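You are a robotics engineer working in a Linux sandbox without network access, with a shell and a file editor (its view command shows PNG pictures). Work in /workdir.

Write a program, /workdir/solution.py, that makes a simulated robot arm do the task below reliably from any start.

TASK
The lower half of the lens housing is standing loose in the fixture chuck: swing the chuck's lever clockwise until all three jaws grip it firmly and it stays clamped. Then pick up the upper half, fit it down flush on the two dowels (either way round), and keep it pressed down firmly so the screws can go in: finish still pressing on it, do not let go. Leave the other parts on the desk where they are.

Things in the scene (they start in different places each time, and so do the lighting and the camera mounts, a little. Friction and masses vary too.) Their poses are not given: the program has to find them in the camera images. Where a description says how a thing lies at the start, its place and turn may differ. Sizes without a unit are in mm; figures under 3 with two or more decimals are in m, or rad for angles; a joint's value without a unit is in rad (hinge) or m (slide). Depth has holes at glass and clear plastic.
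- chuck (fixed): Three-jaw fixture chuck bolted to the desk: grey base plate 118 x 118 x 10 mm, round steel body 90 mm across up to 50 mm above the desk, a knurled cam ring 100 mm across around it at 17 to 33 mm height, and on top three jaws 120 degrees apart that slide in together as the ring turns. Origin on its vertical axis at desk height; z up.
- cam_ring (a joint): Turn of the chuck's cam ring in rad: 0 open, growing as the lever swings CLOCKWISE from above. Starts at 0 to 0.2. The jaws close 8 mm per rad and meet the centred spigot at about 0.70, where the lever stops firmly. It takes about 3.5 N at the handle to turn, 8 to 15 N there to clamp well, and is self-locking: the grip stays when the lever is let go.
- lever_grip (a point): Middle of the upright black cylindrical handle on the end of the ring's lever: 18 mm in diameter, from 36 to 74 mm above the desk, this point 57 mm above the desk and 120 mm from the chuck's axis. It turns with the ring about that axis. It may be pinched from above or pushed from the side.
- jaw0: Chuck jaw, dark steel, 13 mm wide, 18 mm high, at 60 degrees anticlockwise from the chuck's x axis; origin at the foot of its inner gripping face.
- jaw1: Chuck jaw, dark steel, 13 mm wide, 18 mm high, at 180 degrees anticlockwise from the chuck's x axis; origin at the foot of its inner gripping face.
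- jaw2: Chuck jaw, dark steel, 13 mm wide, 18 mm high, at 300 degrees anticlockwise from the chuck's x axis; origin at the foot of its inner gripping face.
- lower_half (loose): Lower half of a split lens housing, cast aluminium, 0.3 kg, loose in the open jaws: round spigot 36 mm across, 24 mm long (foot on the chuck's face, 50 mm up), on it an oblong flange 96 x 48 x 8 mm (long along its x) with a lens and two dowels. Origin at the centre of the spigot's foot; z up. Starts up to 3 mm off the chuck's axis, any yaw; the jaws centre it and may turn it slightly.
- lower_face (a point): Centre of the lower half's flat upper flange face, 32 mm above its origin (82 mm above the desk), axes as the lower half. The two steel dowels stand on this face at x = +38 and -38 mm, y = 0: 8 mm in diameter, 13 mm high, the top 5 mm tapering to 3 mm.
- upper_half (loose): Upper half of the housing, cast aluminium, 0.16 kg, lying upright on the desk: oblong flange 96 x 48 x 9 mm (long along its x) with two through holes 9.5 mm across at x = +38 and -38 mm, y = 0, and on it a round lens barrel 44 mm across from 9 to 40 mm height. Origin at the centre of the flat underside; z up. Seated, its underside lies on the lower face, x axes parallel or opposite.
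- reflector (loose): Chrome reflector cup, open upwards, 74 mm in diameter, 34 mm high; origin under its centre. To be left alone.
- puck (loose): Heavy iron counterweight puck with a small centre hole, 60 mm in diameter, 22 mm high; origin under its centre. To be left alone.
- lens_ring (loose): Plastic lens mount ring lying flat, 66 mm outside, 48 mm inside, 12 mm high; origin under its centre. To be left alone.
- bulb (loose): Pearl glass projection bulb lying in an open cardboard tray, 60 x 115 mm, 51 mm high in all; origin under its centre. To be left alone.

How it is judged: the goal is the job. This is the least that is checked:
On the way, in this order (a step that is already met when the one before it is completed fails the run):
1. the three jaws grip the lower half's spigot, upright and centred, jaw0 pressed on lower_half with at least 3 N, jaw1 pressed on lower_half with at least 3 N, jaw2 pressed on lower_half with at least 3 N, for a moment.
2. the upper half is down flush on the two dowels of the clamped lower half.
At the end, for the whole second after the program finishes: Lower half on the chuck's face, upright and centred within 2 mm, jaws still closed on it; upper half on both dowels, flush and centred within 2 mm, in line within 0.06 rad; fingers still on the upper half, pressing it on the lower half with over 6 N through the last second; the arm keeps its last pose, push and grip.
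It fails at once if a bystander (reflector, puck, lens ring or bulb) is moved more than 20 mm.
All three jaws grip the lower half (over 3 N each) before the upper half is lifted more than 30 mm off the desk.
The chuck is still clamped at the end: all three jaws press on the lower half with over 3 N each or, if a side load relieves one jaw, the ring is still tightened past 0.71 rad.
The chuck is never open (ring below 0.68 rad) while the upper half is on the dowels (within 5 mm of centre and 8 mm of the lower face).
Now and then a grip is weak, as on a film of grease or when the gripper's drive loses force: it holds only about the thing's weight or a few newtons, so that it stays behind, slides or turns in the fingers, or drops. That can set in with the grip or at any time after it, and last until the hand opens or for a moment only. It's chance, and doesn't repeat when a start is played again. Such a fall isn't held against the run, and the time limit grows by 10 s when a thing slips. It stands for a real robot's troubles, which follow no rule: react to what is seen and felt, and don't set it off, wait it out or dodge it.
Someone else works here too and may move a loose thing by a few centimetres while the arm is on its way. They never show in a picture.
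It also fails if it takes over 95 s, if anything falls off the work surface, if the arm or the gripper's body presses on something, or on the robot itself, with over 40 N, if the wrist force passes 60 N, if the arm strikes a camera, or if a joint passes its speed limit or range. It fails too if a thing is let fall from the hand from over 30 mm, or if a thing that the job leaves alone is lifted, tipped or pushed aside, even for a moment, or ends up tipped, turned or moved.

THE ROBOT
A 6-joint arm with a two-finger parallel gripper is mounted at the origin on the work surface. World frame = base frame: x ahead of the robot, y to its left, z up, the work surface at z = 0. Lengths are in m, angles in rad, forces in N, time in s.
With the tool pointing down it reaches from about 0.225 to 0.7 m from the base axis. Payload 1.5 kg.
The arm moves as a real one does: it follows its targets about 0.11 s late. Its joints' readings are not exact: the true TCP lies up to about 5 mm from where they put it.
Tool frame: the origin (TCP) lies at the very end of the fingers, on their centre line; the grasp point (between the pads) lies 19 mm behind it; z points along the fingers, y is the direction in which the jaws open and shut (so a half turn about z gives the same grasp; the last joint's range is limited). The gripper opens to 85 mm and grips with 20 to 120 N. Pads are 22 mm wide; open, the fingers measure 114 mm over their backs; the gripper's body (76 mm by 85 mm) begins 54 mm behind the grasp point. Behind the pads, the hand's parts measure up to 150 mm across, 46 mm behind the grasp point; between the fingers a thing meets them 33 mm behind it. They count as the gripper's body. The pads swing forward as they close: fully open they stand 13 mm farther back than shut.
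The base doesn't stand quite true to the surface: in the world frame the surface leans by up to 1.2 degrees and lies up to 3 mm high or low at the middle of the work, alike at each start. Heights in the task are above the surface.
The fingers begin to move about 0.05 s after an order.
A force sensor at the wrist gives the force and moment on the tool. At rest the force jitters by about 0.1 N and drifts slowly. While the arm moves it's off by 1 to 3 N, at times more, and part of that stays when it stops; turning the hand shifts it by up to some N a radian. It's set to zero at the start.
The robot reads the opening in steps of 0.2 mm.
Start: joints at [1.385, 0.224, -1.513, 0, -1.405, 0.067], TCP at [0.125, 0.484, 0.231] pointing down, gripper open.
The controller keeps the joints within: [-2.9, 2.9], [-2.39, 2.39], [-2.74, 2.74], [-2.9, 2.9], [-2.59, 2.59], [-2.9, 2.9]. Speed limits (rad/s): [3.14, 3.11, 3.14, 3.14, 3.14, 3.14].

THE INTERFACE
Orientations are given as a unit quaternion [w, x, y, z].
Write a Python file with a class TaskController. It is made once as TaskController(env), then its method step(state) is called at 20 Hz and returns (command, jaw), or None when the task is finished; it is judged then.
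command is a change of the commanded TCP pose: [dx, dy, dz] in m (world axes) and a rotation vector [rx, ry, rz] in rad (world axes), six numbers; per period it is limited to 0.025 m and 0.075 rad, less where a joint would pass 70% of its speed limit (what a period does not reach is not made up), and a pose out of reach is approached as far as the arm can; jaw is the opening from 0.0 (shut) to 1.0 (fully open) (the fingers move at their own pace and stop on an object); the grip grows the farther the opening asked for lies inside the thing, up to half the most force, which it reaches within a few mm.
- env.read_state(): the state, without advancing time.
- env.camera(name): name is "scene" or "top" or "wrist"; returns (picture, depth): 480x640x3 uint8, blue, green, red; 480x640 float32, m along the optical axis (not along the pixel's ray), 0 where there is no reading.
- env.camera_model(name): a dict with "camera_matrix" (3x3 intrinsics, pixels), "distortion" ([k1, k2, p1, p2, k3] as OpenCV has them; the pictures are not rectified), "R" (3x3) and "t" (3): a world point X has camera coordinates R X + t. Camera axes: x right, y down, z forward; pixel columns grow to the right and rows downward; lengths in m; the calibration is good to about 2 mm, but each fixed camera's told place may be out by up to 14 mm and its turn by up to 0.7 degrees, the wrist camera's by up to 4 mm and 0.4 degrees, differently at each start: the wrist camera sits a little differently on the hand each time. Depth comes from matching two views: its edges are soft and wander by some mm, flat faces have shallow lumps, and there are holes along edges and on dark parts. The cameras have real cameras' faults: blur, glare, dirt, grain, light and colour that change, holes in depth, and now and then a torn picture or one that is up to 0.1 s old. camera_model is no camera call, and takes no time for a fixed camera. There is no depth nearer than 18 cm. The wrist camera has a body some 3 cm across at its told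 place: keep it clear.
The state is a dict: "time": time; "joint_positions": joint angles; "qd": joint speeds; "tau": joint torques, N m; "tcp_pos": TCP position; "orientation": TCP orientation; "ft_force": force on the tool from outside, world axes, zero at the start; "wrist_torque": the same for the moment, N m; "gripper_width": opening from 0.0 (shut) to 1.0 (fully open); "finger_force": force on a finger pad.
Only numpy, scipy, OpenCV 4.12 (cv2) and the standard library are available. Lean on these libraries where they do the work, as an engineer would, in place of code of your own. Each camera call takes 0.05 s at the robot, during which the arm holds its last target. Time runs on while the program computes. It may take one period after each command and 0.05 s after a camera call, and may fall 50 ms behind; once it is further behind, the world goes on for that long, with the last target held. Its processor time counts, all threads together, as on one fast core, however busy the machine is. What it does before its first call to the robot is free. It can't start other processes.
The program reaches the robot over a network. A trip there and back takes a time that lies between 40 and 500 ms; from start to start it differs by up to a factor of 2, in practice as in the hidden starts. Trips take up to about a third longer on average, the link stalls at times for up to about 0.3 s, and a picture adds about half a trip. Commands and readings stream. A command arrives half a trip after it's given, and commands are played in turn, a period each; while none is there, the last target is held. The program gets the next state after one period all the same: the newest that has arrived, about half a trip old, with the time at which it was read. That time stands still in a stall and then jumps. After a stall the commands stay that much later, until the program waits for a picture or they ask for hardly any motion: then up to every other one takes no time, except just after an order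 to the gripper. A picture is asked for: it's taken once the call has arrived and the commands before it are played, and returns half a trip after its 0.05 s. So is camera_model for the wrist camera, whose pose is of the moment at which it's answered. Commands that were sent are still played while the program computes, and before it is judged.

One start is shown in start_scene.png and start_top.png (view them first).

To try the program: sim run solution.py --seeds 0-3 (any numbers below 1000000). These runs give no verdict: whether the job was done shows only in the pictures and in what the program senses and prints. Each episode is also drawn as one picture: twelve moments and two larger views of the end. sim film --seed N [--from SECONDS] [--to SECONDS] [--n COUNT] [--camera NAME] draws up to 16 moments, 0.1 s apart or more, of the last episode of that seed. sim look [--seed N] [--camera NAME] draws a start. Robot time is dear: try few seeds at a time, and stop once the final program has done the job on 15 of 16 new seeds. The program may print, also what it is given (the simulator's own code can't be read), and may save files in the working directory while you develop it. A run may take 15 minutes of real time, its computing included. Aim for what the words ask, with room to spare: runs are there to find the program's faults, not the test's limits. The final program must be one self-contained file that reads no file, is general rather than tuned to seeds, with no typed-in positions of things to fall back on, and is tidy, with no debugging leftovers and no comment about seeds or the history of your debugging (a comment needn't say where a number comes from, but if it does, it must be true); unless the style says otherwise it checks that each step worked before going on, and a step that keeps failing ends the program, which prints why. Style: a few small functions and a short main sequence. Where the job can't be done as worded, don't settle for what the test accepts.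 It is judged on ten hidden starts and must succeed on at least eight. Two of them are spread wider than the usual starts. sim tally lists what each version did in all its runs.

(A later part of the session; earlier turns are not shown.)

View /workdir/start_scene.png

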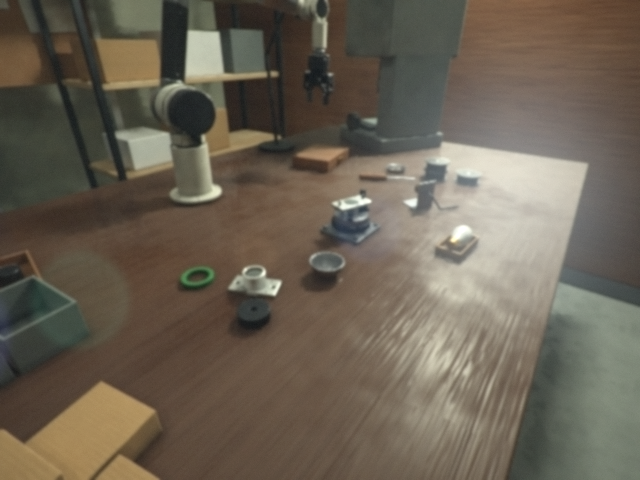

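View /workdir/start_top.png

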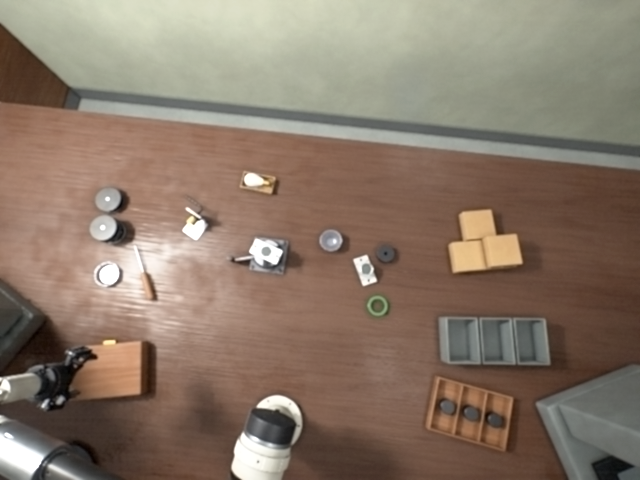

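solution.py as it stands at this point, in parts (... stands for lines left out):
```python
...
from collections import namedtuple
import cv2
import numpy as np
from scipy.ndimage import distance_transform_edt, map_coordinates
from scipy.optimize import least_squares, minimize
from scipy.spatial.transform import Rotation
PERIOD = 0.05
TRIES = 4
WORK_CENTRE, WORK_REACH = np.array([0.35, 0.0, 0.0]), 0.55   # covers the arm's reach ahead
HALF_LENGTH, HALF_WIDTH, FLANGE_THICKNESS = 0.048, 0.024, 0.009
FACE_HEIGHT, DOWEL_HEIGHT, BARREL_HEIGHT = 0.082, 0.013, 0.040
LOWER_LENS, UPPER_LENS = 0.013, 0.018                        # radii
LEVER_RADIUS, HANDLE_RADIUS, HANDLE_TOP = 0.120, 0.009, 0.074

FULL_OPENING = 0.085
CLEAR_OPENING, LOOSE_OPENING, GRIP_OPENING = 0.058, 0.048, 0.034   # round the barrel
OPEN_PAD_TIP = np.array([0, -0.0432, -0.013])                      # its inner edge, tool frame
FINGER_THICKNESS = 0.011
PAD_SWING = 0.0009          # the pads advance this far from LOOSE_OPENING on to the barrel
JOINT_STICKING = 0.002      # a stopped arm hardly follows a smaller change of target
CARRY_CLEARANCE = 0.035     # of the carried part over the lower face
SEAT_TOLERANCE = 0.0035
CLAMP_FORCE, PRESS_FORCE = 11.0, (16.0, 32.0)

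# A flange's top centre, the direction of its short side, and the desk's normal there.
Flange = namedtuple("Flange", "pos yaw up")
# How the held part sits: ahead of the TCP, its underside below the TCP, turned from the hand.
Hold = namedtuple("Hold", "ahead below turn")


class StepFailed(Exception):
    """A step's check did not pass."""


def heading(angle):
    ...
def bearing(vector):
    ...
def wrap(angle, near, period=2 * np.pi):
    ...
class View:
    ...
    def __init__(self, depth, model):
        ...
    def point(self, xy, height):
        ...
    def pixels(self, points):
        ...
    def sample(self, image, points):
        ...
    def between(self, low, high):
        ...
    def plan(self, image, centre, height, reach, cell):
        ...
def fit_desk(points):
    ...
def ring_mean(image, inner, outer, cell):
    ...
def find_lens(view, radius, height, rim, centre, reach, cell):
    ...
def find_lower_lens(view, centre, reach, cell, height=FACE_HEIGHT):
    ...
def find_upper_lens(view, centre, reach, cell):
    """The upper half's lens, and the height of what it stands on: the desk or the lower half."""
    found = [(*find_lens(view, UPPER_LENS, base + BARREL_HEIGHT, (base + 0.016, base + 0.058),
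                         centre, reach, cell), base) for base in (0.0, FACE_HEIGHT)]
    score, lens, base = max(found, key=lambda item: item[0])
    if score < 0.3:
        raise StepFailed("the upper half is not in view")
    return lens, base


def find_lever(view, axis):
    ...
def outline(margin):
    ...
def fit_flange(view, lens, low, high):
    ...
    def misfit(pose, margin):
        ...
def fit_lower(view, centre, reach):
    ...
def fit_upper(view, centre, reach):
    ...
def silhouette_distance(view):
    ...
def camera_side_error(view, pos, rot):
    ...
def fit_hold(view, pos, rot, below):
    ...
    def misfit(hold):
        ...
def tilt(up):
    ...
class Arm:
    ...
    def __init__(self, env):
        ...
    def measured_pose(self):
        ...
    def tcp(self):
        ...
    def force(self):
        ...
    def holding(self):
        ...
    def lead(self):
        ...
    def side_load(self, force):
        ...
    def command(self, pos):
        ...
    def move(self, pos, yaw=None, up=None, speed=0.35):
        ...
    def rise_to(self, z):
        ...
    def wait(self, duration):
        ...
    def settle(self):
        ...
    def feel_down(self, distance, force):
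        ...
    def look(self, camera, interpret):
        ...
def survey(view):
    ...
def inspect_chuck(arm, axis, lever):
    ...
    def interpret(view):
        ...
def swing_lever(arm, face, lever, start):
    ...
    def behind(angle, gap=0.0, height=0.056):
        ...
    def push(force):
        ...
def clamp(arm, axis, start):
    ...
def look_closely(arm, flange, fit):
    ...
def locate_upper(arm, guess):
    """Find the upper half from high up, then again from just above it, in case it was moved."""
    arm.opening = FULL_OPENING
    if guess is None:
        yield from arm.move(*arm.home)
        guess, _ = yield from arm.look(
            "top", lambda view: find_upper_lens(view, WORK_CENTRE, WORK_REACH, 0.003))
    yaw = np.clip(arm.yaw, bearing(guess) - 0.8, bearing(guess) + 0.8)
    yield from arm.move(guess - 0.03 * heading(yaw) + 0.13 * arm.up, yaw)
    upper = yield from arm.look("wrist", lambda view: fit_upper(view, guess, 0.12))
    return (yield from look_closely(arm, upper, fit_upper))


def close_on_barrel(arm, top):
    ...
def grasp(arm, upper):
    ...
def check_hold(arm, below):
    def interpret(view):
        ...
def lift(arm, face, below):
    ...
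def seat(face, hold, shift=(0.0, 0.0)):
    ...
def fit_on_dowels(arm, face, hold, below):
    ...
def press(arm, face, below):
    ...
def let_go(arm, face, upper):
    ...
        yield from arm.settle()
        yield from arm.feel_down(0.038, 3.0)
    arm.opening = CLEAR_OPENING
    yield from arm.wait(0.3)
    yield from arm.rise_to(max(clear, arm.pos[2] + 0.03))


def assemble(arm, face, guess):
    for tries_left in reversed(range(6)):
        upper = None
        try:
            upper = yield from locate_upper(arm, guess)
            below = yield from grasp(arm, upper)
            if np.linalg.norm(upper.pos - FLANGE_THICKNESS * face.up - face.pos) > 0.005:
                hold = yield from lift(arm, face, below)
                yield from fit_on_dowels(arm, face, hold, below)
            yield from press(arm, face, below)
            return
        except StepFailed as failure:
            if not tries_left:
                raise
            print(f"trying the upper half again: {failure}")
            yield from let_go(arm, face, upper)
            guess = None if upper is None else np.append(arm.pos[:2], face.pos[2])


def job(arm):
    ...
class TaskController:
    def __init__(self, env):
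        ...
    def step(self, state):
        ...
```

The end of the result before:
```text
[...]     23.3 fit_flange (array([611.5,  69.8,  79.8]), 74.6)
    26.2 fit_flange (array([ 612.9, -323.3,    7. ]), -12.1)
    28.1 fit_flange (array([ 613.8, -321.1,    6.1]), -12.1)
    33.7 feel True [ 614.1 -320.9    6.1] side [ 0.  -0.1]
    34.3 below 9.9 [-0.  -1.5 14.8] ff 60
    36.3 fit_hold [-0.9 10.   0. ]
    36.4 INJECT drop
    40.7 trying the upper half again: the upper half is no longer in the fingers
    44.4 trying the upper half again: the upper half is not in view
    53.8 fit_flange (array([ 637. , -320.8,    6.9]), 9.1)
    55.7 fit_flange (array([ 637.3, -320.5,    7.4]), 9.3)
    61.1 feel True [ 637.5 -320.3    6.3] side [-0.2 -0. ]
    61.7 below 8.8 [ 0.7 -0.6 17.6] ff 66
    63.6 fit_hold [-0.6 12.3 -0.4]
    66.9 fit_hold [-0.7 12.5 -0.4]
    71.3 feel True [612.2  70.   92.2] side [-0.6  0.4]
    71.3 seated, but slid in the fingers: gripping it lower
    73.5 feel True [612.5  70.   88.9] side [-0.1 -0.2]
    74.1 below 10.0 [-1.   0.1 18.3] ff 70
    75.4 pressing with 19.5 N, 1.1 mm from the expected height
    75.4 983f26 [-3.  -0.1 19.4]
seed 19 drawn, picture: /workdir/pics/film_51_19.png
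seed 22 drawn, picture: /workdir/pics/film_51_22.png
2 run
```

```bash
cd /workdir; sed -i 's/    if score < 0.3:/    if score < 0.25:/' solution.py; sed -i 's/^MODES=.*/CARRY_CLEARANCE=.04;MODES=[(527,("drop",1,2.4,7)),(687,("drop",1,1.85,7))]/' inj.py; cat solution.py wrap.py inj.py > dbg2.py; sim run dbg2.py --seeds 19,21
```

```text
seed 19: ran (50.74 s, 0.52 s of it while the program computed)
  peaks (forces smoothed over 0.04 s; joint_speed as a share of its limit): {'wrist_N': 27.99, 'joint_speed': 0.39}
  printed:
    4.0 fit_flange (array([527.3,  -4.3,  82. ]), 66.4)
    4.0 camera_side_error -0.5
    4.0 MODE ('drop', 1, 2.4, 7)
    17.6 clamped with 13.6 N after 0.76 rad, giving 5.9 mm
    20.3 fit_flange (array([525.6,  -5.8,  81.2]), 67.0)
    22.9 fit_flange (array([ 562.1, -356.2,    8. ]), -59.8)
    25.4 fit_flange (array([ 562.4, -355. ,    6.7]), -59.5)
    30.8 feel True [ 562.5 -354.7    5.7] side [0.1 0.2]
    31.3 below 8.9 [ 3.2 -0.1 11.6] ff 71
    33.2 fit_hold [-0.8  8.4  0. ]
    35.6 INJECT drop
    37.7 trying the upper half again: the upper half is no longer in the fingers
    40.2 fit_flange (array([526.7,  -7.4,  90.1]), 66.4)
    41.7 fit_flange (array([526.9,  -5.4,  89.3]), 66.4)
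    47.3 feel True [526.9  -4.9  88.2] side [-0.1 -0.1]
    47.9 below 8.8 [-2.7 -3.3 17.2] ff 75
    49.2 pressing with 18.2 N, -1.0 mm from the expected height
    49.2 c9f728 [-4.1 -3.4 18.1]
seed 21: ran (50.72 s, 0.45 s of it while the program computed)
  peaks (forces smoothed over 0.04 s; joint_speed as a share of its limit): {'wrist_N': 26.73, 'joint_speed': 0.4}
  printed:
    4.6 fit_flange (array([686.9, -70.5,  83. ]), -1.6)
    4.6 camera_side_error 1.6
    4.6 MODE ('drop', 1, 1.85, 7)
    16.4 clamped with 14.4 N after 0.63 rad, giving 6.5 mm
    19.4 fit_flange (array([685.8, -69.6,  82.4]), -1.4)
    21.6 fit_flange (array([ 556.2, -186.7,    9.1]), -100.7)
    24.6 fit_flange (array([ 553.9, -188.6,    8.5]), -100.1)
    30.6 feel True [ 554.  -188.3    6.2] side [ 0.1 -0.1]
    31.2 below 7.5 [ 1.4 -1.4 10. ] ff 79
    33.1 fit_hold [-1.   7.   0.3]
    35.0 INJECT drop
    37.4 trying the upper half again: the upper half is no longer in the fingers
    39.9 fit_flange (array([685.7, -68.5,  92.2]), -1.2)
    41.5 fit_flange (array([686.3, -68.1,  92.4]), -1.4)
    47.3 feel True [686.4 -68.   89.2] side [ 0.  -0.2]
    47.9 below 6.7 [-2.7  0.5 18.9] ff 62
    49.2 pressing with 19.7 N, 0.9 mm from the expected height
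    49.2 db1116 [-4.2  0.4 19.7]
seed 19 drawn, picture: /workdir/pics/film_53_19.png
seed 21 drawn, picture: /workdir/pics/film_53_21.png
2 run
```

```bash
cd /workdir; python3 - <<'E'
s=open('solution.py').read()
def rep(a,b):
    global s
    assert s.count(a)==1,a
    s=s.replace(a,b)
rep("            if np.linalg.norm(upper.pos - FLANGE_THICKNESS * face.up - face.pos) > 0.005:\n","            if not is_seated(upper, face):\n")
rep('''def assemble(arm, face, guess):
''','''def is_seated(upper, face):
    return (np.linalg.norm(upper.pos - FLANGE_THICKNESS * face.up - face.pos) < 0.005
            and abs(wrap(upper.yaw - face.yaw, 0, np.pi)) < 0.06)


def assemble(arm, face, guess):
    """Pick, fit and press the upper half; after a slip, find it afresh wherever it ended up."""
''')
rep('''    """Find the upper half from high up, then again from just above it, in case it was moved."""''',
'''    """Find the upper half near a guess, or by the top camera if there is none, and close in."""''')
rep('''OPEN_PAD_TIP = np.array([0, -0.0432, -0.013])                      # its inner edge, tool frame
FINGER_THICKNESS = 0.011
''','''OPEN_PAD_TIP = np.array([0, -0.0432, -0.013])                      # inner edge, in the tool frame
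FINGER_THICKNESS = 0.011
''')
rep('''# How the held part sits: ahead of the TCP, its underside below the TCP, turned from the hand.
''','''# How the held part sits: ahead of the TCP, its underside below the TCP, turned from the hand.
# On its own, `below` is that depth with the fingertips resting on the flange.
''')
open('solution.py','w').write(s)
E
sed -n '1,45p;250,$p' solution.py; awk 'length>100' solution.py
```

```bash
cd /workdir; sim run solution.py --seeds 100-107
```

```text
"""Clamp the lower housing half in the chuck, fit the upper half on its dowels and hold it down.

Things are found in depth, where both lenses show as round holes and a held part, being too near
to measure, shows as a silhouette. The upper half is gripped by its barrel with the fingertips on
its flange, so that they bear on it directly when pressing. Motions are generators that yield one
command per period. Lengths are in m; heights are above the desk.
"""
from collections import namedtuple

import cv2
import numpy as np
from scipy.ndimage import distance_transform_edt, map_coordinates
from scipy.optimize import least_squares, minimize
from scipy.spatial.transform import Rotation

PERIOD = 0.05
TRIES = 4
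WORK_CENTRE, WORK_REACH = np.array([0.35, 0.0, 0.0]), 0.55   # covers the arm's reach ahead

HALF_LENGTH, HALF_WIDTH, FLANGE_THICKNESS = 0.048, 0.024, 0.009
FACE_HEIGHT, DOWEL_HEIGHT, BARREL_HEIGHT = 0.082, 0.013, 0.040
LOWER_LENS, UPPER_LENS = 0.013, 0.018                        # radii
LEVER_RADIUS, HANDLE_RADIUS, HANDLE_TOP = 0.120, 0.009, 0.074

FULL_OPENING = 0.085
CLEAR_OPENING, LOOSE_OPENING, GRIP_OPENING = 0.058, 0.048, 0.034   # round the barrel
OPEN_PAD_TIP = np.array([0, -0.0432, -0.013])                      # inner edge, in the tool frame
FINGER_THICKNESS = 0.011
PAD_SWING = 0.0009          # the pads advance this far from LOOSE_OPENING on to the barrel
JOINT_STICKING = 0.002      # a stopped arm hardly follows a smaller change of target
CARRY_CLEARANCE = 0.035     # of the carried part over the lower face
SEAT_TOLERANCE = 0.0035
CLAMP_FORCE, PRESS_FORCE = 11.0, (16.0, 32.0)

# A flange's top centre, the direction of its short side, and the desk's normal there.
Flange = namedtuple("Flange", "pos yaw up")
# How the held part sits: ahead of the TCP, its underside below the TCP, turned from the hand.
# On its own, `below` is that depth with the fingertips resting on the flange.
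Hold = namedtuple("Hold", "ahead below turn")


class StepFailed(Exception):
    """A step's check did not pass."""


    return Hold(*fit.x)


# ------------------------------------------------------------------------------------- motion

def tilt(up):
    return Rotation.from_rotvec([-up[1], up[0], 0])


class Arm:
    """Keeps the commanded pose of the downward hand, and takes pictures."""

    def __init__(self, env):
        self.env, self.state = env, env.read_state()
        self.opening, self.up, self.camera_error = FULL_OPENING, np.array([0.0, 0.0, 1.0]), 0.0
        self.pos, self.rot = self.measured_pose()
        self.yaw = bearing(self.rot.apply([1, 0, 0]))
        self.home = self.pos, self.yaw
        self.rest_force = self.state["ft_force"]

    def measured_pose(self):
        w, x, y, z = self.state["orientation"]
        return np.array(self.state["tcp_pos"]), Rotation.from_quat([x, y, z, w])

    @property
    def tcp(self):
        return np.array(self.state["tcp_pos"])

    @property
    def force(self):
        return np.array(self.state["ft_force"]) - self.rest_force

    @property
    def holding(self):
        return 0.037 < self.state["gripper_width"] * FULL_OPENING < 0.054

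    @property
    def lead(self):
        """How far the target may run ahead of the arm in contact; it is stiffer near its base."""
        return 0.0015 + 0.0025 * np.hypot(*self.pos[:2])

    def side_load(self, force):
        """The level part of a force, less what the sensor may be off by."""
        side = force - (force @ self.up) * self.up
        return side * (1 - 2.5 / max(np.linalg.norm(side), 2.5))

    def command(self, pos):
        rot = tilt(self.up) * Rotation.from_euler("xz", [np.pi, self.yaw])
        change = np.r_[pos - self.pos, (rot * self.rot.inv()).as_rotvec()]
        self.pos, self.rot = pos, rot
        return change, self.opening / FULL_OPENING

    def move(self, pos, yaw=None, up=None, speed=0.35):
        start = np.r_[self.pos, self.yaw, self.up]
        way = np.r_[pos, self.yaw if yaw is None else yaw, self.up if up is None else up] - start
        length = np.linalg.norm(way[:3])
        duration = max(1.5 * length / speed, 1.5 * abs(way[3]) / 1.3, 3 * np.sqrt(length), 0.2)
        for u in np.linspace(0, 1, int(duration / PERIOD) + 2)[1:]:
            now = start + way * u * u * (3 - 2 * u)
            self.yaw, self.up = now[3], now[4:]
            yield self.command(now[:3])

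    def rise_to(self, z):
        if z > self.pos[2]:
            yield from self.move(self.pos + (z - self.pos[2]) * self.up, speed=0.2)

    def wait(self, duration):
        """Hold still; returns the mean force at the end."""
        forces = []
        for _ in range(round(duration / PERIOD)):
            yield self.command(self.pos)
            forces.append(self.force)
        return np.mean(forces[-4:], axis=0)

    def settle(self):
        """Wait until the arm is seen to have arrived, and zero the force there."""
        for _ in range(30):
            if np.linalg.norm(self.tcp - self.pos) < 0.002:
                break
            yield self.command(self.pos)
        self.rest_force = self.rest_force + (yield from self.wait(0.2))

    def feel_down(self, distance, force):
        """Creep down, giving way sideways, until the given force is met; returns whether it was."""
        start, sent = self.pos, 0.0
        for _ in range(round((distance / 0.0015 + 3) / PERIOD)):
            gone = (start - self.tcp) @ self.up
            if self.force @ self.up > force:
                return True
            if gone > distance:
                return False
            sent += np.clip(gone + self.lead - sent, 0.0015 * PERIOD, 0.01 * PERIOD)
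            start = start + 0.00012 * PERIOD * self.side_load(self.force)
            yield self.command(start - sent * self.up)
        raise StepFailed("the arm does not follow")

    def look(self, camera, interpret):
        """Take pictures at rest until one can be interpreted."""
        yield from self.wait(0.3)
        for tries_left in reversed(range(3)):
            depth, model = self.env.camera(camera)[1], dict(self.env.camera_model(camera))
            self.state = self.env.read_state()
            if np.linalg.norm(self.tcp - self.pos) > 0.004:   # the target was out of reach
                self.pos, self.rot = self.measured_pose()
            if camera == "wrist":
                model["t"] = model["t"] + model["R"] @ self.rot.apply([0, self.camera_error, 0])
            try:
                return interpret(View(depth, model))
            except StepFailed:
                if not tries_left:
                    raise


# --------------------------------------------------------------------------------------- steps

def survey(view):
    """From the top camera: the chuck's axis, its lever's direction and the upper half's lens."""
    axis = find_lower_lens(view, WORK_CENTRE, WORK_REACH, 0.003)
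    return axis, find_lever(view, axis), find_upper_lens(view, WORK_CENTRE, WORK_REACH, 0.003)[0]


def inspect_chuck(arm, axis, lever):
    """Measure the lower half and the lever from near by, and the camera against the fingers."""
    def interpret(view):
        face = fit_lower(view, axis, 0.06)
        return camera_side_error(view, *arm.measured_pose()), face, find_lever(view, face.pos)

    yaw = wrap(lever - np.pi / 2, bearing(axis), np.pi)
    arm.opening = FULL_OPENING
    yield from arm.move(axis + 0.04 * heading(lever) - 0.03 * heading(yaw) + 0.13 * arm.up, yaw)
    error, face, lever = yield from arm.look("wrist", interpret)
    arm.camera_error += error
    return face._replace(pos=face.pos - arm.rot.apply([0, error, 0])), lever


def swing_lever(arm, face, lever, start):
    """Push the handle clockwise from `lever` with the shut fingers until the chuck is tight.

    `start` is where the lever first stood. The hand keeps its yaw, as turning it shifts the
    force reading, and stays behind the handle, where the way is known to be free.
    """
    forward = heading(start - 0.45 - np.pi / 2)

    def behind(angle, gap=0.0, height=0.056):
        offset = LEVER_RADIUS * heading(angle) - (HANDLE_RADIUS + FINGER_THICKNESS + gap) * forward
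        return face.pos + tilt(face.up).apply(offset + [0, 0, height - FACE_HEIGHT])

    def push(force):
        return -force @ heading(lever - np.pi / 2)

    arm.opening = 0.0
    yaw = wrap(start - 0.45, bearing(face.pos), np.pi)
    yield from arm.move(behind(lever, 0.011, 0.12), yaw, face.up)
    yield from arm.move(behind(lever, 0.011, HANDLE_TOP + 0.007))
    yield from arm.settle()
    if (yield from arm.feel_down(0.012, 6.0)):
        raise StepFailed("the fingers landed on something beside the handle")
    yield from arm.move(behind(lever, 0.011))
    yield from arm.move(behind(lever), speed=0.03)

    last_easy = arm.tcp
    for goal in CLAMP_FORCE + np.arange(-1, 3):
        while start - lever < 0.38 or push(arm.force) < goal:
            if start - lever > 1.0 or np.linalg.norm(arm.force) > 28:
                raise StepFailed(f"the lever did not stop as it should, {start - lever:.2f} rad on")
            if push(arm.force) < 7:
                last_easy = arm.tcp
            lever -= (0.03 if start - lever < 0.38 else 0.009) * PERIOD / LEVER_RADIUS
            yield arm.command(behind(lever))
        force = push((yield from arm.wait(0.7)))
        if force > CLAMP_FORCE:
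            break
    give = np.linalg.norm(arm.tcp - last_easy)   # tightening jaws give a little, an obstacle not
    yield from arm.move(behind(lever, 0.015), speed=0.05)
    yield from arm.wait(0.2)
    if force < CLAMP_FORCE or give < 0.001:
        raise StepFailed("the lever stopped without tightening")
    print(f"clamped with {force:.1f} N after {start - lever:.2f} rad, giving {1000 * give:.1f} mm")


def clamp(arm, axis, start):
    lever = start
    for tries_left in reversed(range(2)):
        try:
            face, lever = yield from inspect_chuck(arm, axis, lever)
            yield from swing_lever(arm, face, lever, start)
            yield from arm.rise_to(face.pos[2] + 0.035)
            return face
        except StepFailed as failure:
            if not tries_left:
                raise
            print(f"trying the chuck again: {failure}")
            yield from arm.rise_to(axis[2] + 0.05)


def look_closely(arm, flange, fit):
    """Measure a flange with the hand turned as for holding it, so that camera errors cancel."""
    arm.opening = FULL_OPENING
    for _ in range(TRIES):
        expected = flange
        above = flange.pos - 0.008 * heading(flange.yaw) + 0.085 * flange.up
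        yield from arm.move(above, flange.yaw, flange.up)
        flange = yield from arm.look("wrist", lambda view: fit(view, expected.pos, 0.08))
        flange = flange._replace(yaw=wrap(flange.yaw, expected.yaw, np.pi))
        if np.linalg.norm(flange.pos - expected.pos) < 0.012 and abs(flange.yaw - expected.yaw) < 0.15:
            return flange
    raise StepFailed("the part does not lie still")


def locate_upper(arm, guess):
    """Find the upper half near a guess, or by the top camera if there is none, and close in."""
    arm.opening = FULL_OPENING
    if guess is None:
        yield from arm.move(*arm.home)
        guess, _ = yield from arm.look(
            "top", lambda view: find_upper_lens(view, WORK_CENTRE, WORK_REACH, 0.003))
    yaw = np.clip(arm.yaw, bearing(guess) - 0.8, bearing(guess) + 0.8)
    yield from arm.move(guess - 0.03 * heading(yaw) + 0.13 * arm.up, yaw)
    upper = yield from arm.look("wrist", lambda view: fit_upper(view, guess, 0.12))
    return (yield from look_closely(arm, upper, fit_upper))


def close_on_barrel(arm, top):
    """Touch the flange, whose top is expected at `top`, and grip the barrel just above it.

    Returns how far below the TCP the part's underside is when the fingertips rest on the flange.
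    """
    arm.opening = LOOSE_OPENING
    yield from arm.move(top + 0.004 * arm.up, speed=0.06)
    yield from arm.settle()
    if not (yield from arm.feel_down(0.014, 2.5)):
        raise StepFailed("the fingertips did not meet the flange")
    gripping = arm.pos + ((arm.tcp - arm.pos) @ arm.up + PAD_SWING) * arm.up
    yield arm.command(gripping + JOINT_STICKING * arm.up)
    yield from arm.wait(0.1)
    arm.opening = GRIP_OPENING
    for _ in range(30):
        yield arm.command(arm.pos)
        if arm.holding and arm.state["finger_force"] > 30:
            yield from arm.wait(0.1)
            return (gripping - top) @ arm.up + FLANGE_THICKNESS
    arm.opening = CLEAR_OPENING
    raise StepFailed("no firm grip on the barrel")


def grasp(arm, upper):
    arm.opening = CLEAR_OPENING
    barrel_top = upper.pos + (BARREL_HEIGHT - FLANGE_THICKNESS) * upper.up
    yield from arm.move(barrel_top + 0.002 * upper.up, upper.yaw, upper.up)
    yield from arm.settle()
    if (yield from arm.feel_down(0.011, 5.0)):
        raise StepFailed("the fingers landed on the barrel")
    return (yield from close_on_barrel(arm, upper.pos))


def check_hold(arm, below):
    def interpret(view):
        if not arm.holding:
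            raise StepFailed("the upper half is no longer in the fingers")
        return fit_hold(view, *arm.measured_pose(), below)

    return (yield from arm.look("wrist", interpret))


def lift(arm, face, below):
    yield from arm.rise_to(face.pos[2] + CARRY_CLEARANCE + below)
    hold = yield from check_hold(arm, below)
    if hold.below > below + 0.005:
        raise StepFailed("the upper half slid in the fingers")
    return hold


def seat(face, hold, shift=(0.0, 0.0)):
    """The TCP's place and the hand's yaw that put the held part on the face."""
    yaw = face.yaw - hold.turn
    offset = (shift[0] - hold.ahead) * heading(yaw) + shift[1] * heading(yaw + np.pi / 2)
    return face.pos + tilt(face.up).apply(offset) + hold.below * face.up, yaw


def fit_on_dowels(arm, face, hold, below):
    """Lower the part on to the dowels; if it stops short, lift it and try a little to one side."""
    for shift in 0.0025 * np.array([(0, 0), (0, 0), (1, 0), (-1, 0), (0, 1), (0, -1)]):
        pos, yaw = seat(face, hold, shift)
        yield from arm.move(pos + CARRY_CLEARANCE * face.up, yaw, face.up, speed=0.25)
        hold = yield from check_hold(arm, below)
        pos, yaw = seat(face, hold, shift)
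        yield from arm.move(pos + (DOWEL_HEIGHT + 0.004) * face.up, yaw)
        yield from arm.settle()
        touched = yield from arm.feel_down(DOWEL_HEIGHT + 0.009 + max(hold.below - below, 0), 10.0)
        if not (touched and arm.holding):
            raise StepFailed("the upper half was lost over the dowels")
        gap = (arm.tcp - face.pos) @ face.up - below
        if gap < SEAT_TOLERANCE:
            return
        if gap < hold.below - below + SEAT_TOLERANCE:
            print("seated, but slid in the fingers: gripping it lower")
            arm.opening = LOOSE_OPENING
            yield arm.command(arm.tcp)
            yield from arm.wait(0.4)
            yield from close_on_barrel(arm, pos + (FLANGE_THICKNESS - hold.below) * face.up)
            return
        print(f"stopped {1000 * gap:.1f} mm short of the face")
        yield from arm.rise_to(pos[2] + DOWEL_HEIGHT + 0.006)
    raise StepFailed("the upper half does not go on the dowels")


def press(arm, face, below):
    """Bring the downward force into its range, and check that it stays there with the part flush."""
    yield from arm.feel_down(0.008, 8.0)
    yield arm.command(arm.pos + ((arm.tcp - arm.pos) @ arm.up - 0.9 * arm.lead) * arm.up)
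    steady = 0
    for _ in range(10):
        load = yield from arm.wait(0.6)
        force = load @ arm.up
        gap = (arm.tcp - face.pos) @ face.up - below
        if abs(gap) > SEAT_TOLERANCE or not arm.holding:
            raise StepFailed(f"the upper half is not held flush: {1000 * gap:.1f} mm off")
        steady = steady + 1 if PRESS_FORCE[0] < force < PRESS_FORCE[1] else 0
        if steady == 2:
            print(f"pressing with {force:.1f} N, {1000 * gap:.1f} mm from the expected height")
            return
        ease = 0 if steady else np.sign(force - PRESS_FORCE[0]) * 0.3 * arm.lead
        yield arm.command(arm.pos + ease * arm.up + 0.00005 * arm.side_load(load))
    raise StepFailed("the pressing force does not settle")


def let_go(arm, face, upper):
    """After a failed step: stand the part where it came from if it is still held, and rise."""
    clear = face.pos[2] + CARRY_CLEARANCE + 0.02
    if arm.opening == GRIP_OPENING and arm.holding:
        yield from arm.rise_to(clear)
        yield from arm.move(upper.pos + (arm.pos - upper.pos)[2] * upper.up, upper.yaw, upper.up)
        yield from arm.move(upper.pos + 0.032 * upper.up, speed=0.15)
        yield from arm.settle()
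        yield from arm.feel_down(0.038, 3.0)
    arm.opening = CLEAR_OPENING
    yield from arm.wait(0.3)
    yield from arm.rise_to(max(clear, arm.pos[2] + 0.03))


def is_seated(upper, face):
    return (np.linalg.norm(upper.pos - FLANGE_THICKNESS * face.up - face.pos) < 0.005
            and abs(wrap(upper.yaw - face.yaw, 0, np.pi)) < 0.06)


def assemble(arm, face, guess):
    """Pick, fit and press the upper half; after a slip, find it afresh wherever it ended up."""
    for tries_left in reversed(range(6)):
        upper = None
        try:
            upper = yield from locate_upper(arm, guess)
            below = yield from grasp(arm, upper)
            if not is_seated(upper, face):
                hold = yield from lift(arm, face, below)
                yield from fit_on_dowels(arm, face, hold, below)
            yield from press(arm, face, below)
            return
        except StepFailed as failure:
            if not tries_left:
                raise
            print(f"trying the upper half again: {failure}")
            yield from let_go(arm, face, upper)
            guess = None if upper is None else np.append(arm.pos[:2], face.pos[2])


def job(arm):
    try:
        axis, lever, upper_lens = yield from arm.look("top", survey)
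        face = yield from clamp(arm, axis, lever)
        face = yield from look_closely(arm, face, fit_lower)
        yield from assemble(arm, face, upper_lens)
    except StepFailed as failure:
        print(f"giving up: {failure}")


class TaskController:
    def __init__(self, env):
        self.arm = Arm(env)
        self.commands = job(self.arm)

    def step(self, state):
        self.arm.state = state
        return next(self.commands, None)
        if np.linalg.norm(flange.pos - expected.pos) < 0.012 and abs(flange.yaw - expected.yaw) < 0.15:
    """Bring the downward force into its range, and check that it stays there with the part flush."""
```

```text
seed 100: ran (44.16 s, 0.47 s of it while the program computed)
  peaks (forces smoothed over 0.04 s; joint_speed as a share of its limit): {'wrist_N': 26.53, 'joint_speed': 0.4}
  printed:
    clamped with 13.0 N after 0.62 rad, giving 5.8 mm
    pressing with 18.8 N, 0.8 mm from the expected height
seed 101: ran (45.39 s, 0.47 s of it while the program computed)
  peaks (forces smoothed over 0.04 s; joint_speed as a share of its limit): {'wrist_N': 25.38, 'joint_speed': 0.4}
  printed:
    clamped with 13.6 N after 0.74 rad, giving 6.3 mm
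    pressing with 16.9 N, 0.1 mm from the expected height
seed 102: ran (46.65 s, 0.48 s of it while the program computed)
  peaks (forces smoothed over 0.04 s; joint_speed as a share of its limit): {'wrist_N': 27.54, 'joint_speed': 0.34}; upsets: ['upper_half was moved 26 mm at 19.5 s']
  printed:
    clamped with 14.4 N after 0.65 rad, giving 6.4 mm
    pressing with 24.1 N, 1.0 mm from the expected height
seed 103: ran (60.11 s, 0.62 s of it while the program computed)
  peaks (forces smoothed over 0.04 s; joint_speed as a share of its limit): {'wrist_N': 26.69, 'joint_speed': 0.36}; upsets: ['upper_half was moved 18 mm at 21.3 s']
  printed:
    clamped with 13.2 N after 0.63 rad, giving 5.4 mm
    trying the upper half again: the upper half is no longer in the fingers
    pressing with 21.0 N, 0.8 mm from the expected height
seed 104: ran (46.0 s, 0.44 s of it while the program computed)
  peaks (forces smoothed over 0.04 s; joint_speed as a share of its limit): {'wrist_N': 26.62, 'joint_speed': 0.37}
  printed:
    clamped with 13.3 N after 0.75 rad, giving 5.8 mm
    pressing with 17.9 N, 0.7 mm from the expected height
seed 105: ran (44.96 s, 0.46 s of it while the program computed)
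  peaks (forces smoothed over 0.04 s; joint_speed as a share of its limit): {'wrist_N': 26.53, 'joint_speed': 0.44}; upsets: ['upper_half was moved 29 mm at 22.5 s']
  printed:
    clamped with 14.2 N after 0.72 rad, giving 6.6 mm
    pressing with 19.1 N, -0.5 mm from the expected height
seed 106: ran (43.51 s, 0.39 s of it while the program computed)
  peaks (forces smoothed over 0.04 s; joint_speed as a share of its limit): {'wrist_N': 22.35, 'joint_speed': 0.38}
  printed:
    clamped with 13.9 N after 0.62 rad, giving 6.6 mm
    pressing with 16.0 N, -0.1 mm from the expected height
seed 107: ran (45.2 s, 0.5 s of it while the program computed)
  peaks (forces smoothed over 0.04 s; joint_speed as a share of its limit): {'wrist_N': 25.83, 'joint_speed': 0.4}
  printed:
    clamped with 12.1 N after 0.69 rad, giving 4.6 mm
    pressing with 22.4 N, -0.7 mm from the expected height
seed 100 drawn, picture: /workdir/pics/film_61_100.png
seed 101 drawn, picture: /workdir/pics/film_61_101.png
seed 102 drawn, picture: /workdir/pics/film_61_102.png
seed 103 drawn, picture: /workdir/pics/film_61_103.png
seed 104 drawn, picture: /workdir/pics/film_61_104.png
seed 105 drawn, picture: /workdir/pics/film_61_105.png
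seed 106 drawn, picture: /workdir/pics/film_61_106.png
seed 107 drawn, picture: /workdir/pics/film_61_107.png
8 run
```

```bash
cd /workdir; sim run solution.py --seeds 108-115 | grep -v drawn; python3 - <<'E'
import cv2,glob,numpy as np
W=[];T=[]
for s in range(100,116):
    im=cv2.imread(glob.glob(f'pics/film_*_{s}.png')[0]); w=im[675:1125,120:600].copy(); t=im[760:1060,720:1120]
    cv2.putText(w,str(s),(5,30),0,1,(0,255,255),2); W.append(w); T.append(t)
cv2.imwrite('m0.png',np.vstack([np.hstack(W[i:i+4]) for i in range(0,16,4)]))
E
sim tally
```

View /workdir/m0.png

```text
seed 108: ran (49.54 s, 0.47 s of it while the program computed)
  peaks (forces smoothed over 0.04 s; joint_speed as a share of its limit): {'wrist_N': 29.65, 'joint_speed': 0.38}; upsets: ['upper_half was moved 27 mm at 25.3 s']
  printed:
    clamped with 13.9 N after 0.77 rad, giving 6.2 mm
    pressing with 29.6 N, -0.1 mm from the expected height
seed 109: ran (45.55 s, 0.44 s of it while the program computed)
  peaks (forces smoothed over 0.04 s; joint_speed as a share of its limit): {'wrist_N': 26.04, 'joint_speed': 0.37}
  printed:
    clamped with 13.9 N after 0.66 rad, giving 6.3 mm
    pressing with 16.2 N, 0.2 mm from the expected height
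seed 110: ran (44.23 s, 0.47 s of it while the program computed)
  peaks (forces smoothed over 0.04 s; joint_speed as a share of its limit): {'wrist_N': 25.6, 'joint_speed': 0.4}
  printed:
    clamped with 13.8 N after 0.76 rad, giving 6.0 mm
    pressing with 19.4 N, -0.5 mm from the expected height
seed 111: ran (45.17 s, 0.46 s of it while the program computed)
  peaks (forces smoothed over 0.04 s; joint_speed as a share of its limit): {'wrist_N': 24.95, 'joint_speed': 0.45}
  printed:
    clamped with 13.7 N after 0.63 rad, giving 6.0 mm
    pressing with 20.0 N, -0.9 mm from the expected height
seed 112: ran (50.81 s, 0.44 s of it while the program computed)
  peaks (forces smoothed over 0.04 s; joint_speed as a share of its limit): {'wrist_N': 24.84, 'joint_speed': 0.39}
  printed:
    clamped with 15.2 N after 0.77 rad, giving 7.2 mm
    pressing with 18.4 N, -1.2 mm from the expected height
seed 113: ran (48.96 s, 0.42 s of it while the program computed)
  peaks (forces smoothed over 0.04 s; joint_speed as a share of its limit): {'wrist_N': 25.58, 'joint_speed': 0.4}
  printed:
    clamped with 15.2 N after 0.69 rad, giving 7.3 mm
    pressing with 16.8 N, 2.8 mm from the expected height
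seed 114: ran (48.33 s, 0.47 s of it while the program computed)
  peaks (forces smoothed over 0.04 s; joint_speed as a share of its limit): {'wrist_N': 26.96, 'joint_speed': 0.43}
  printed:
    clamped with 13.2 N after 0.67 rad, giving 5.6 mm
    pressing with 19.5 N, 0.4 mm from the expected height
seed 115: ran (53.03 s, 0.42 s of it while the program computed)
  peaks (forces smoothed over 0.04 s; joint_speed as a share of its limit): {'wrist_N': 24.21, 'joint_speed': 0.43}
  printed:
    clamped with 13.9 N after 0.79 rad, giving 6.3 mm
    pressing with 20.5 N, -0.1 mm from the expected height
8 run
version 1, ex1.py: 2 runs, on seeds 0-1; peak wrist force 1 N, highest fall 0 mm, largest shift of a thing to be left alone 0 mm
version 2, ex2.py: 16 runs, on seeds 2-17; peak wrist force 0 N, highest fall 0 mm, largest shift of a thing to be left alone 0 mm
version 3, ex3.py: 3 runs, on seeds 0-2; peak wrist force 26 N, highest fall 0 mm, largest shift of a thing to be left alone 0 mm
version 4, dbg.py: 4 runs, on seeds 2-5; peak wrist force 48 N, highest fall 0 mm, largest shift of a thing to be left alone 0 mm
version 5, dbg.py: 8 runs, on seeds 6-13; peak wrist force 46 N, highest fall 0 mm, largest shift of a thing to be left alone 1 mm
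version 6, dbg.py: 4 runs, on seeds 8,12,14-15; peak wrist force 26 N, highest fall 0 mm, largest shift of a thing to be left alone 0 mm
version 7, dbg.py: 8 runs, on seeds 14,16-22; peak wrist force 28 N, highest fall 0 mm, largest shift of a thing to be left alone 0 mm
version 8, dbg2.py: 4 runs, on seeds 19-22; peak wrist force 42 N, highest fall 65 mm, largest shift of a thing to be left alone 27 mm
version 9, dbg2.py: 2 runs, on seeds 19,22; peak wrist force 25 N, highest fall 75 mm, largest shift of a thing to be left alone 0 mm
version 10, dbg2.py: 2 runs, on seeds 19,21; peak wrist force 28 N, highest fall 22 mm, largest shift of a thing to be left alone 0 mm
version 11, solution.py as it stands: 16 runs, on seeds 100-115; peak wrist force 30 N, highest fall 0 mm, largest shift of a thing to be left alone 0 mm
```

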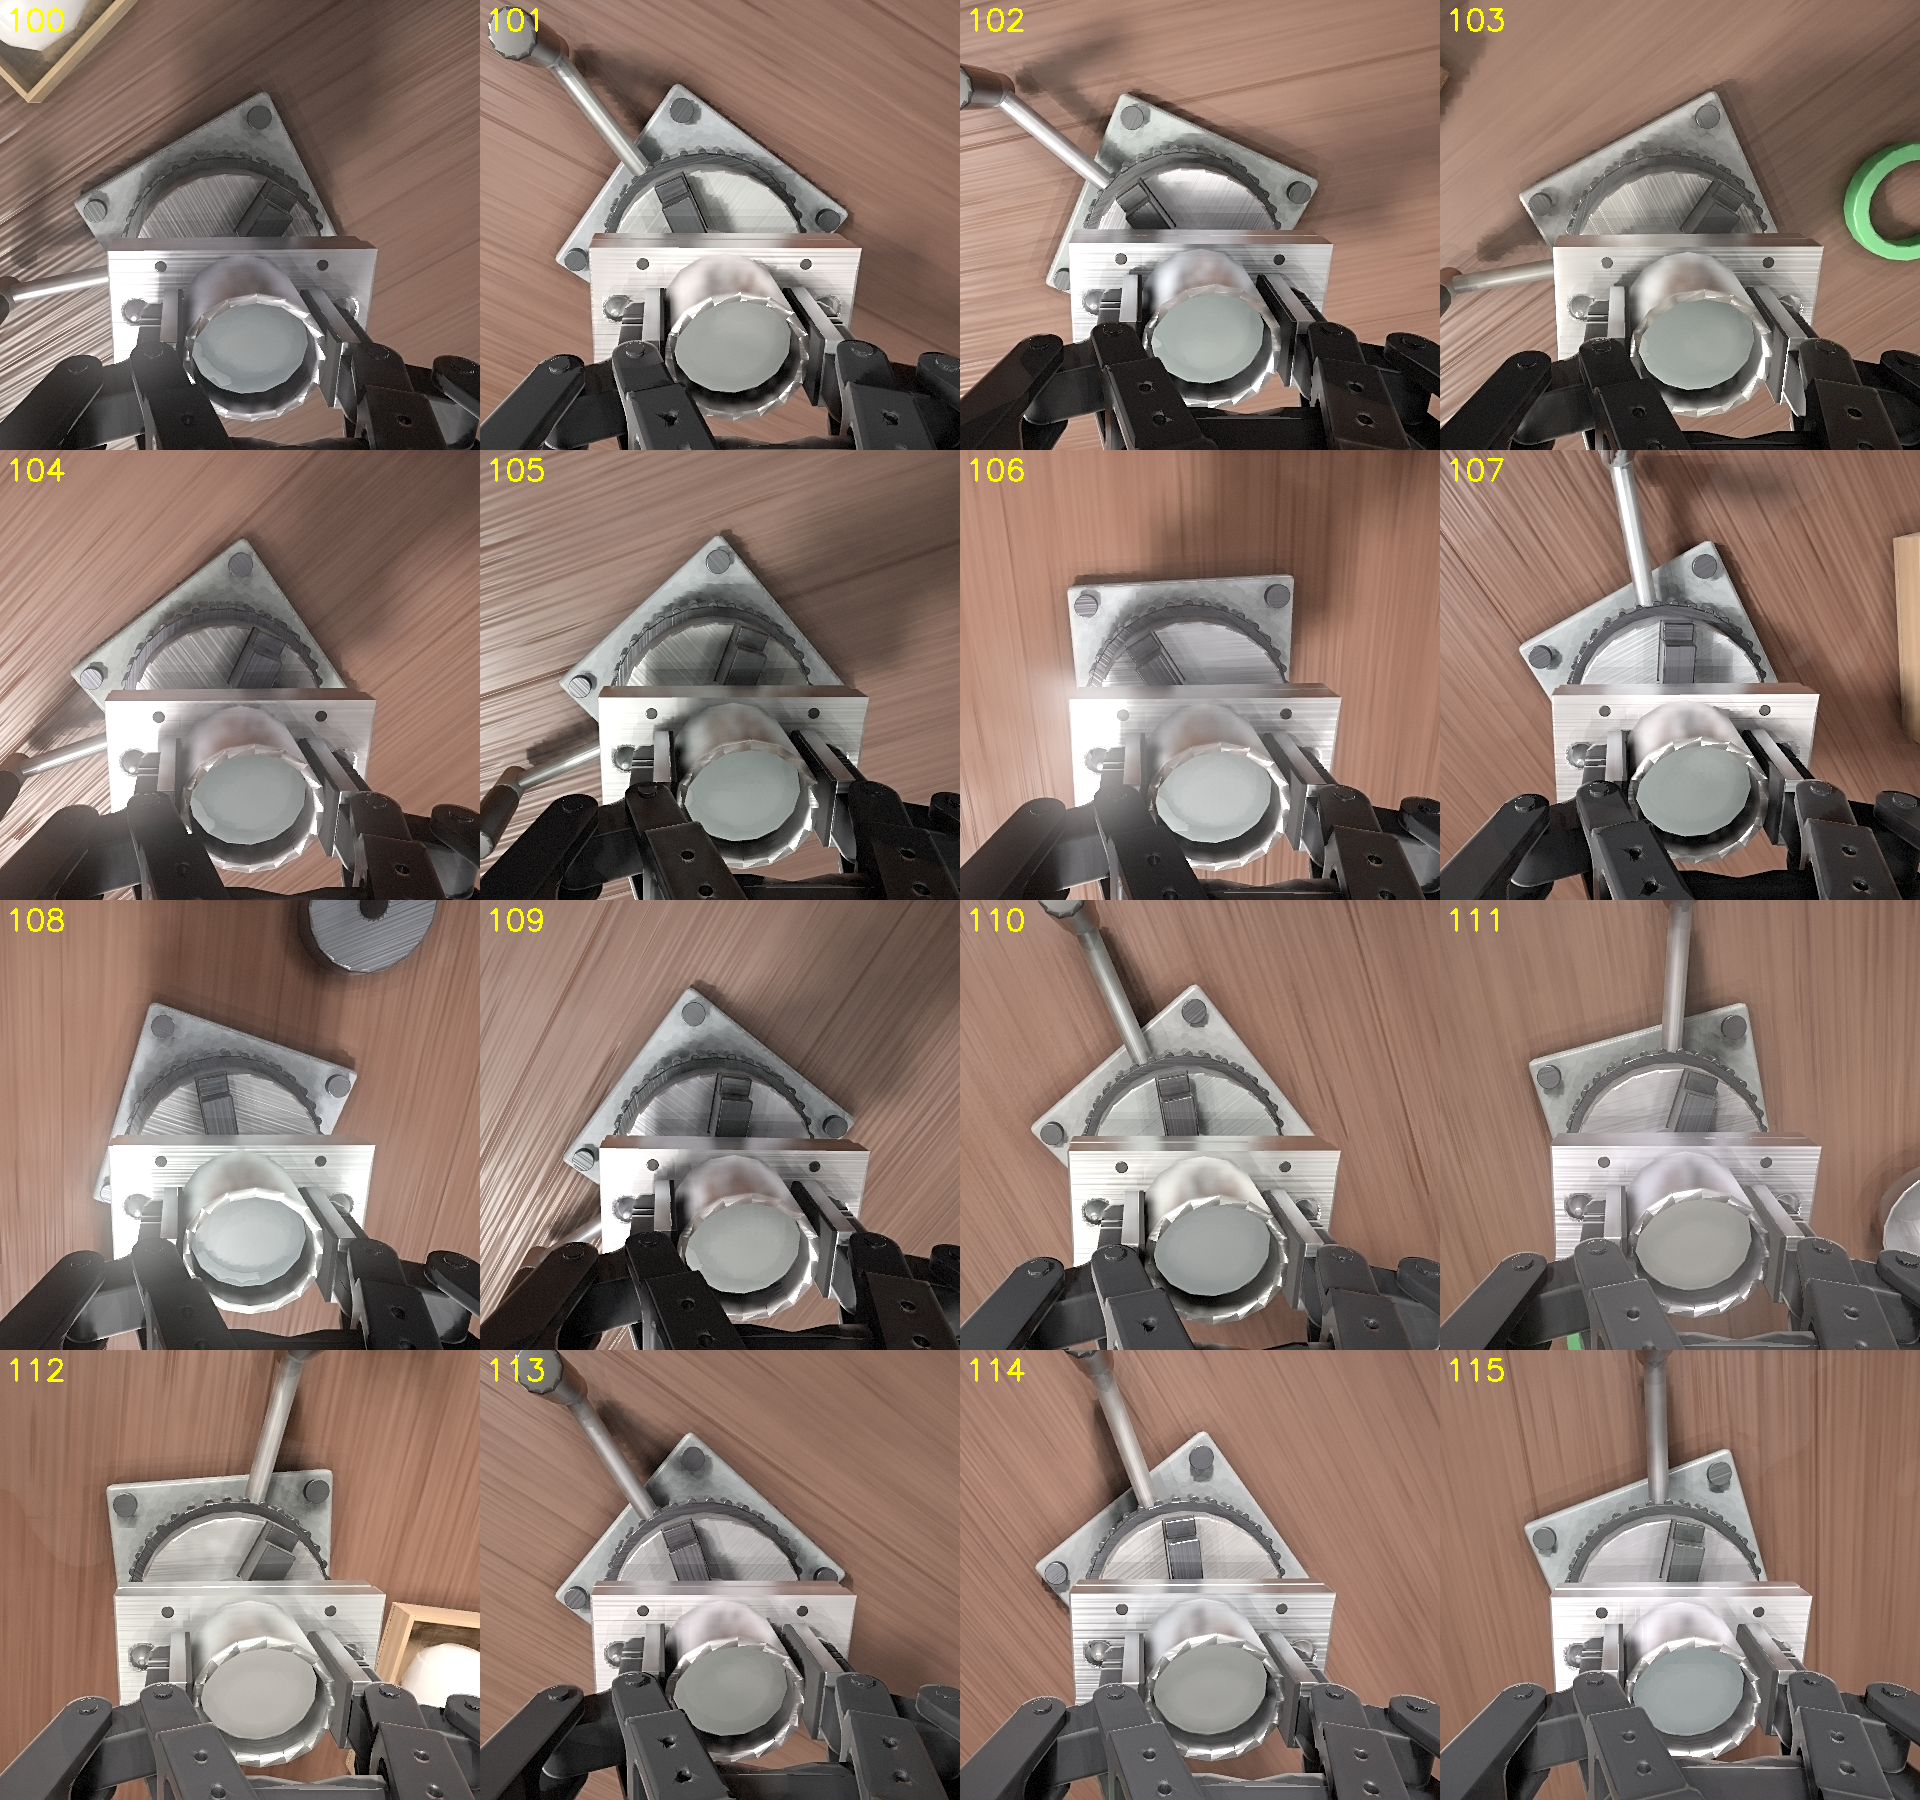

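```bash
cd /workdir; python3 - <<'E'
import cv2,glob,numpy as np
W=[cv2.resize(cv2.imread(glob.glob(f'pics/film_*_{s}.png')[0])[885:1025,210:530],None,fx=3,fy=3,interpolation=2) for s in (113,114,112,115)]
cv2.imwrite('m0.png',np.vstack([np.hstack(W[:2]),np.hstack(W[2:])]))
E
mkdir -p dev; mv a?.py arm.py dbg*.py ex?.py inj.py k.py lg.py per.py sdbg.py t1.py v*.py wrap.py t?.png m.png m1.png d dev/; ls
```

View /workdir/m0.png

```text
dev
m0.png
pics
solution.py
start_scene.png
start_top.png
```

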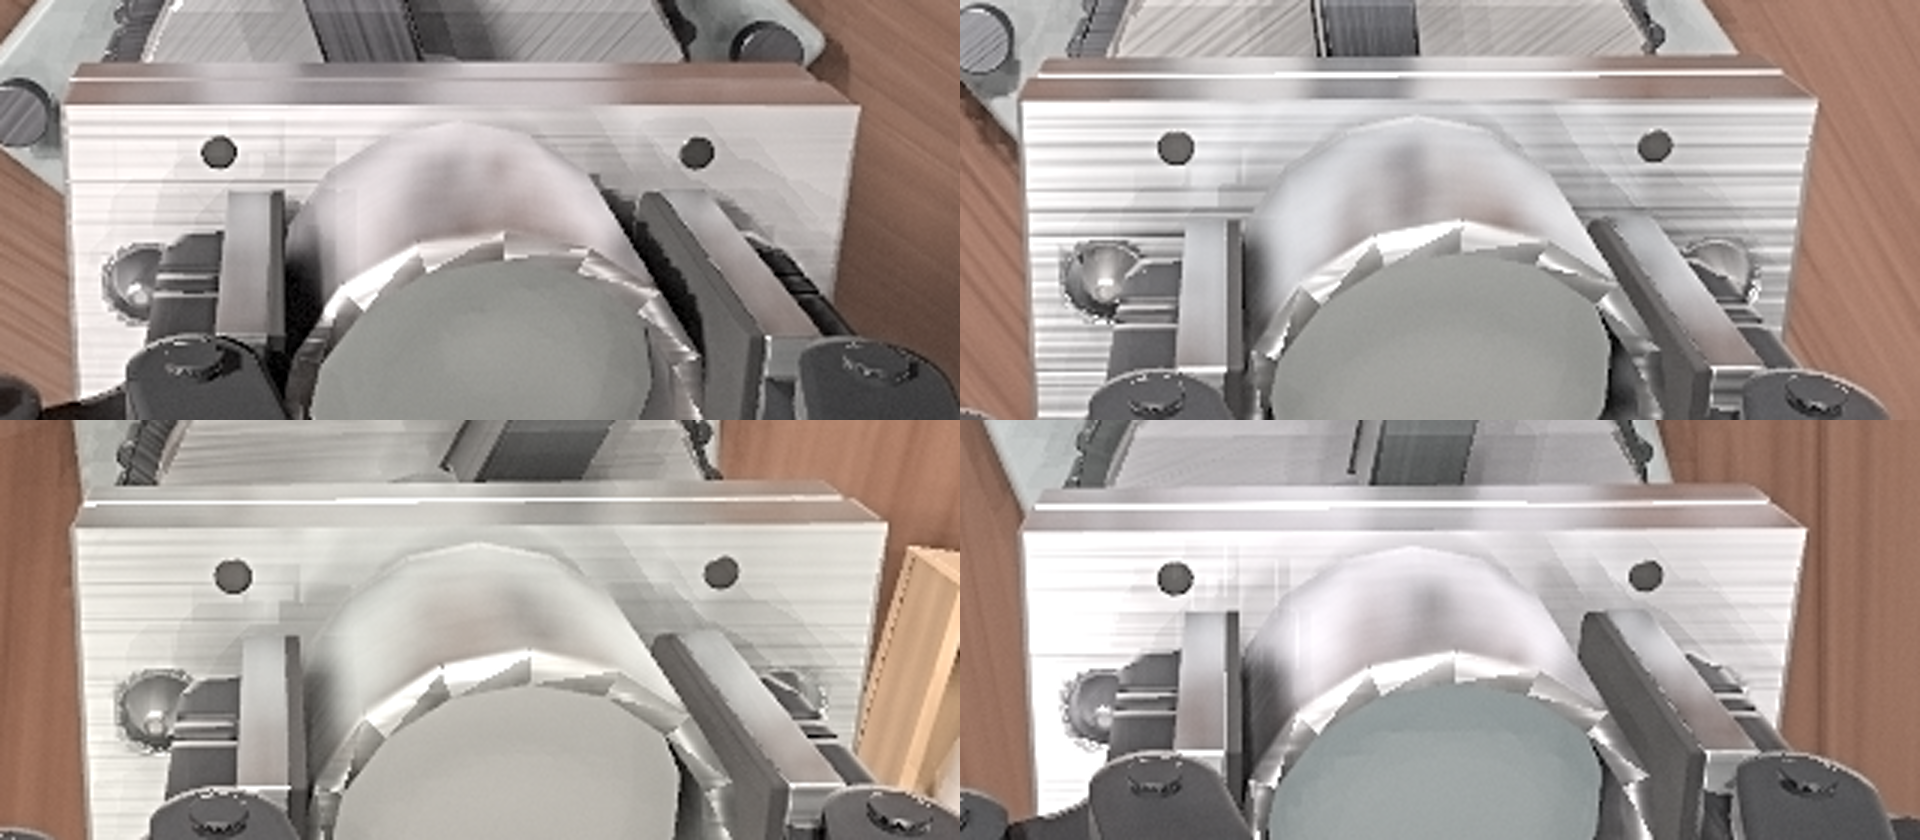

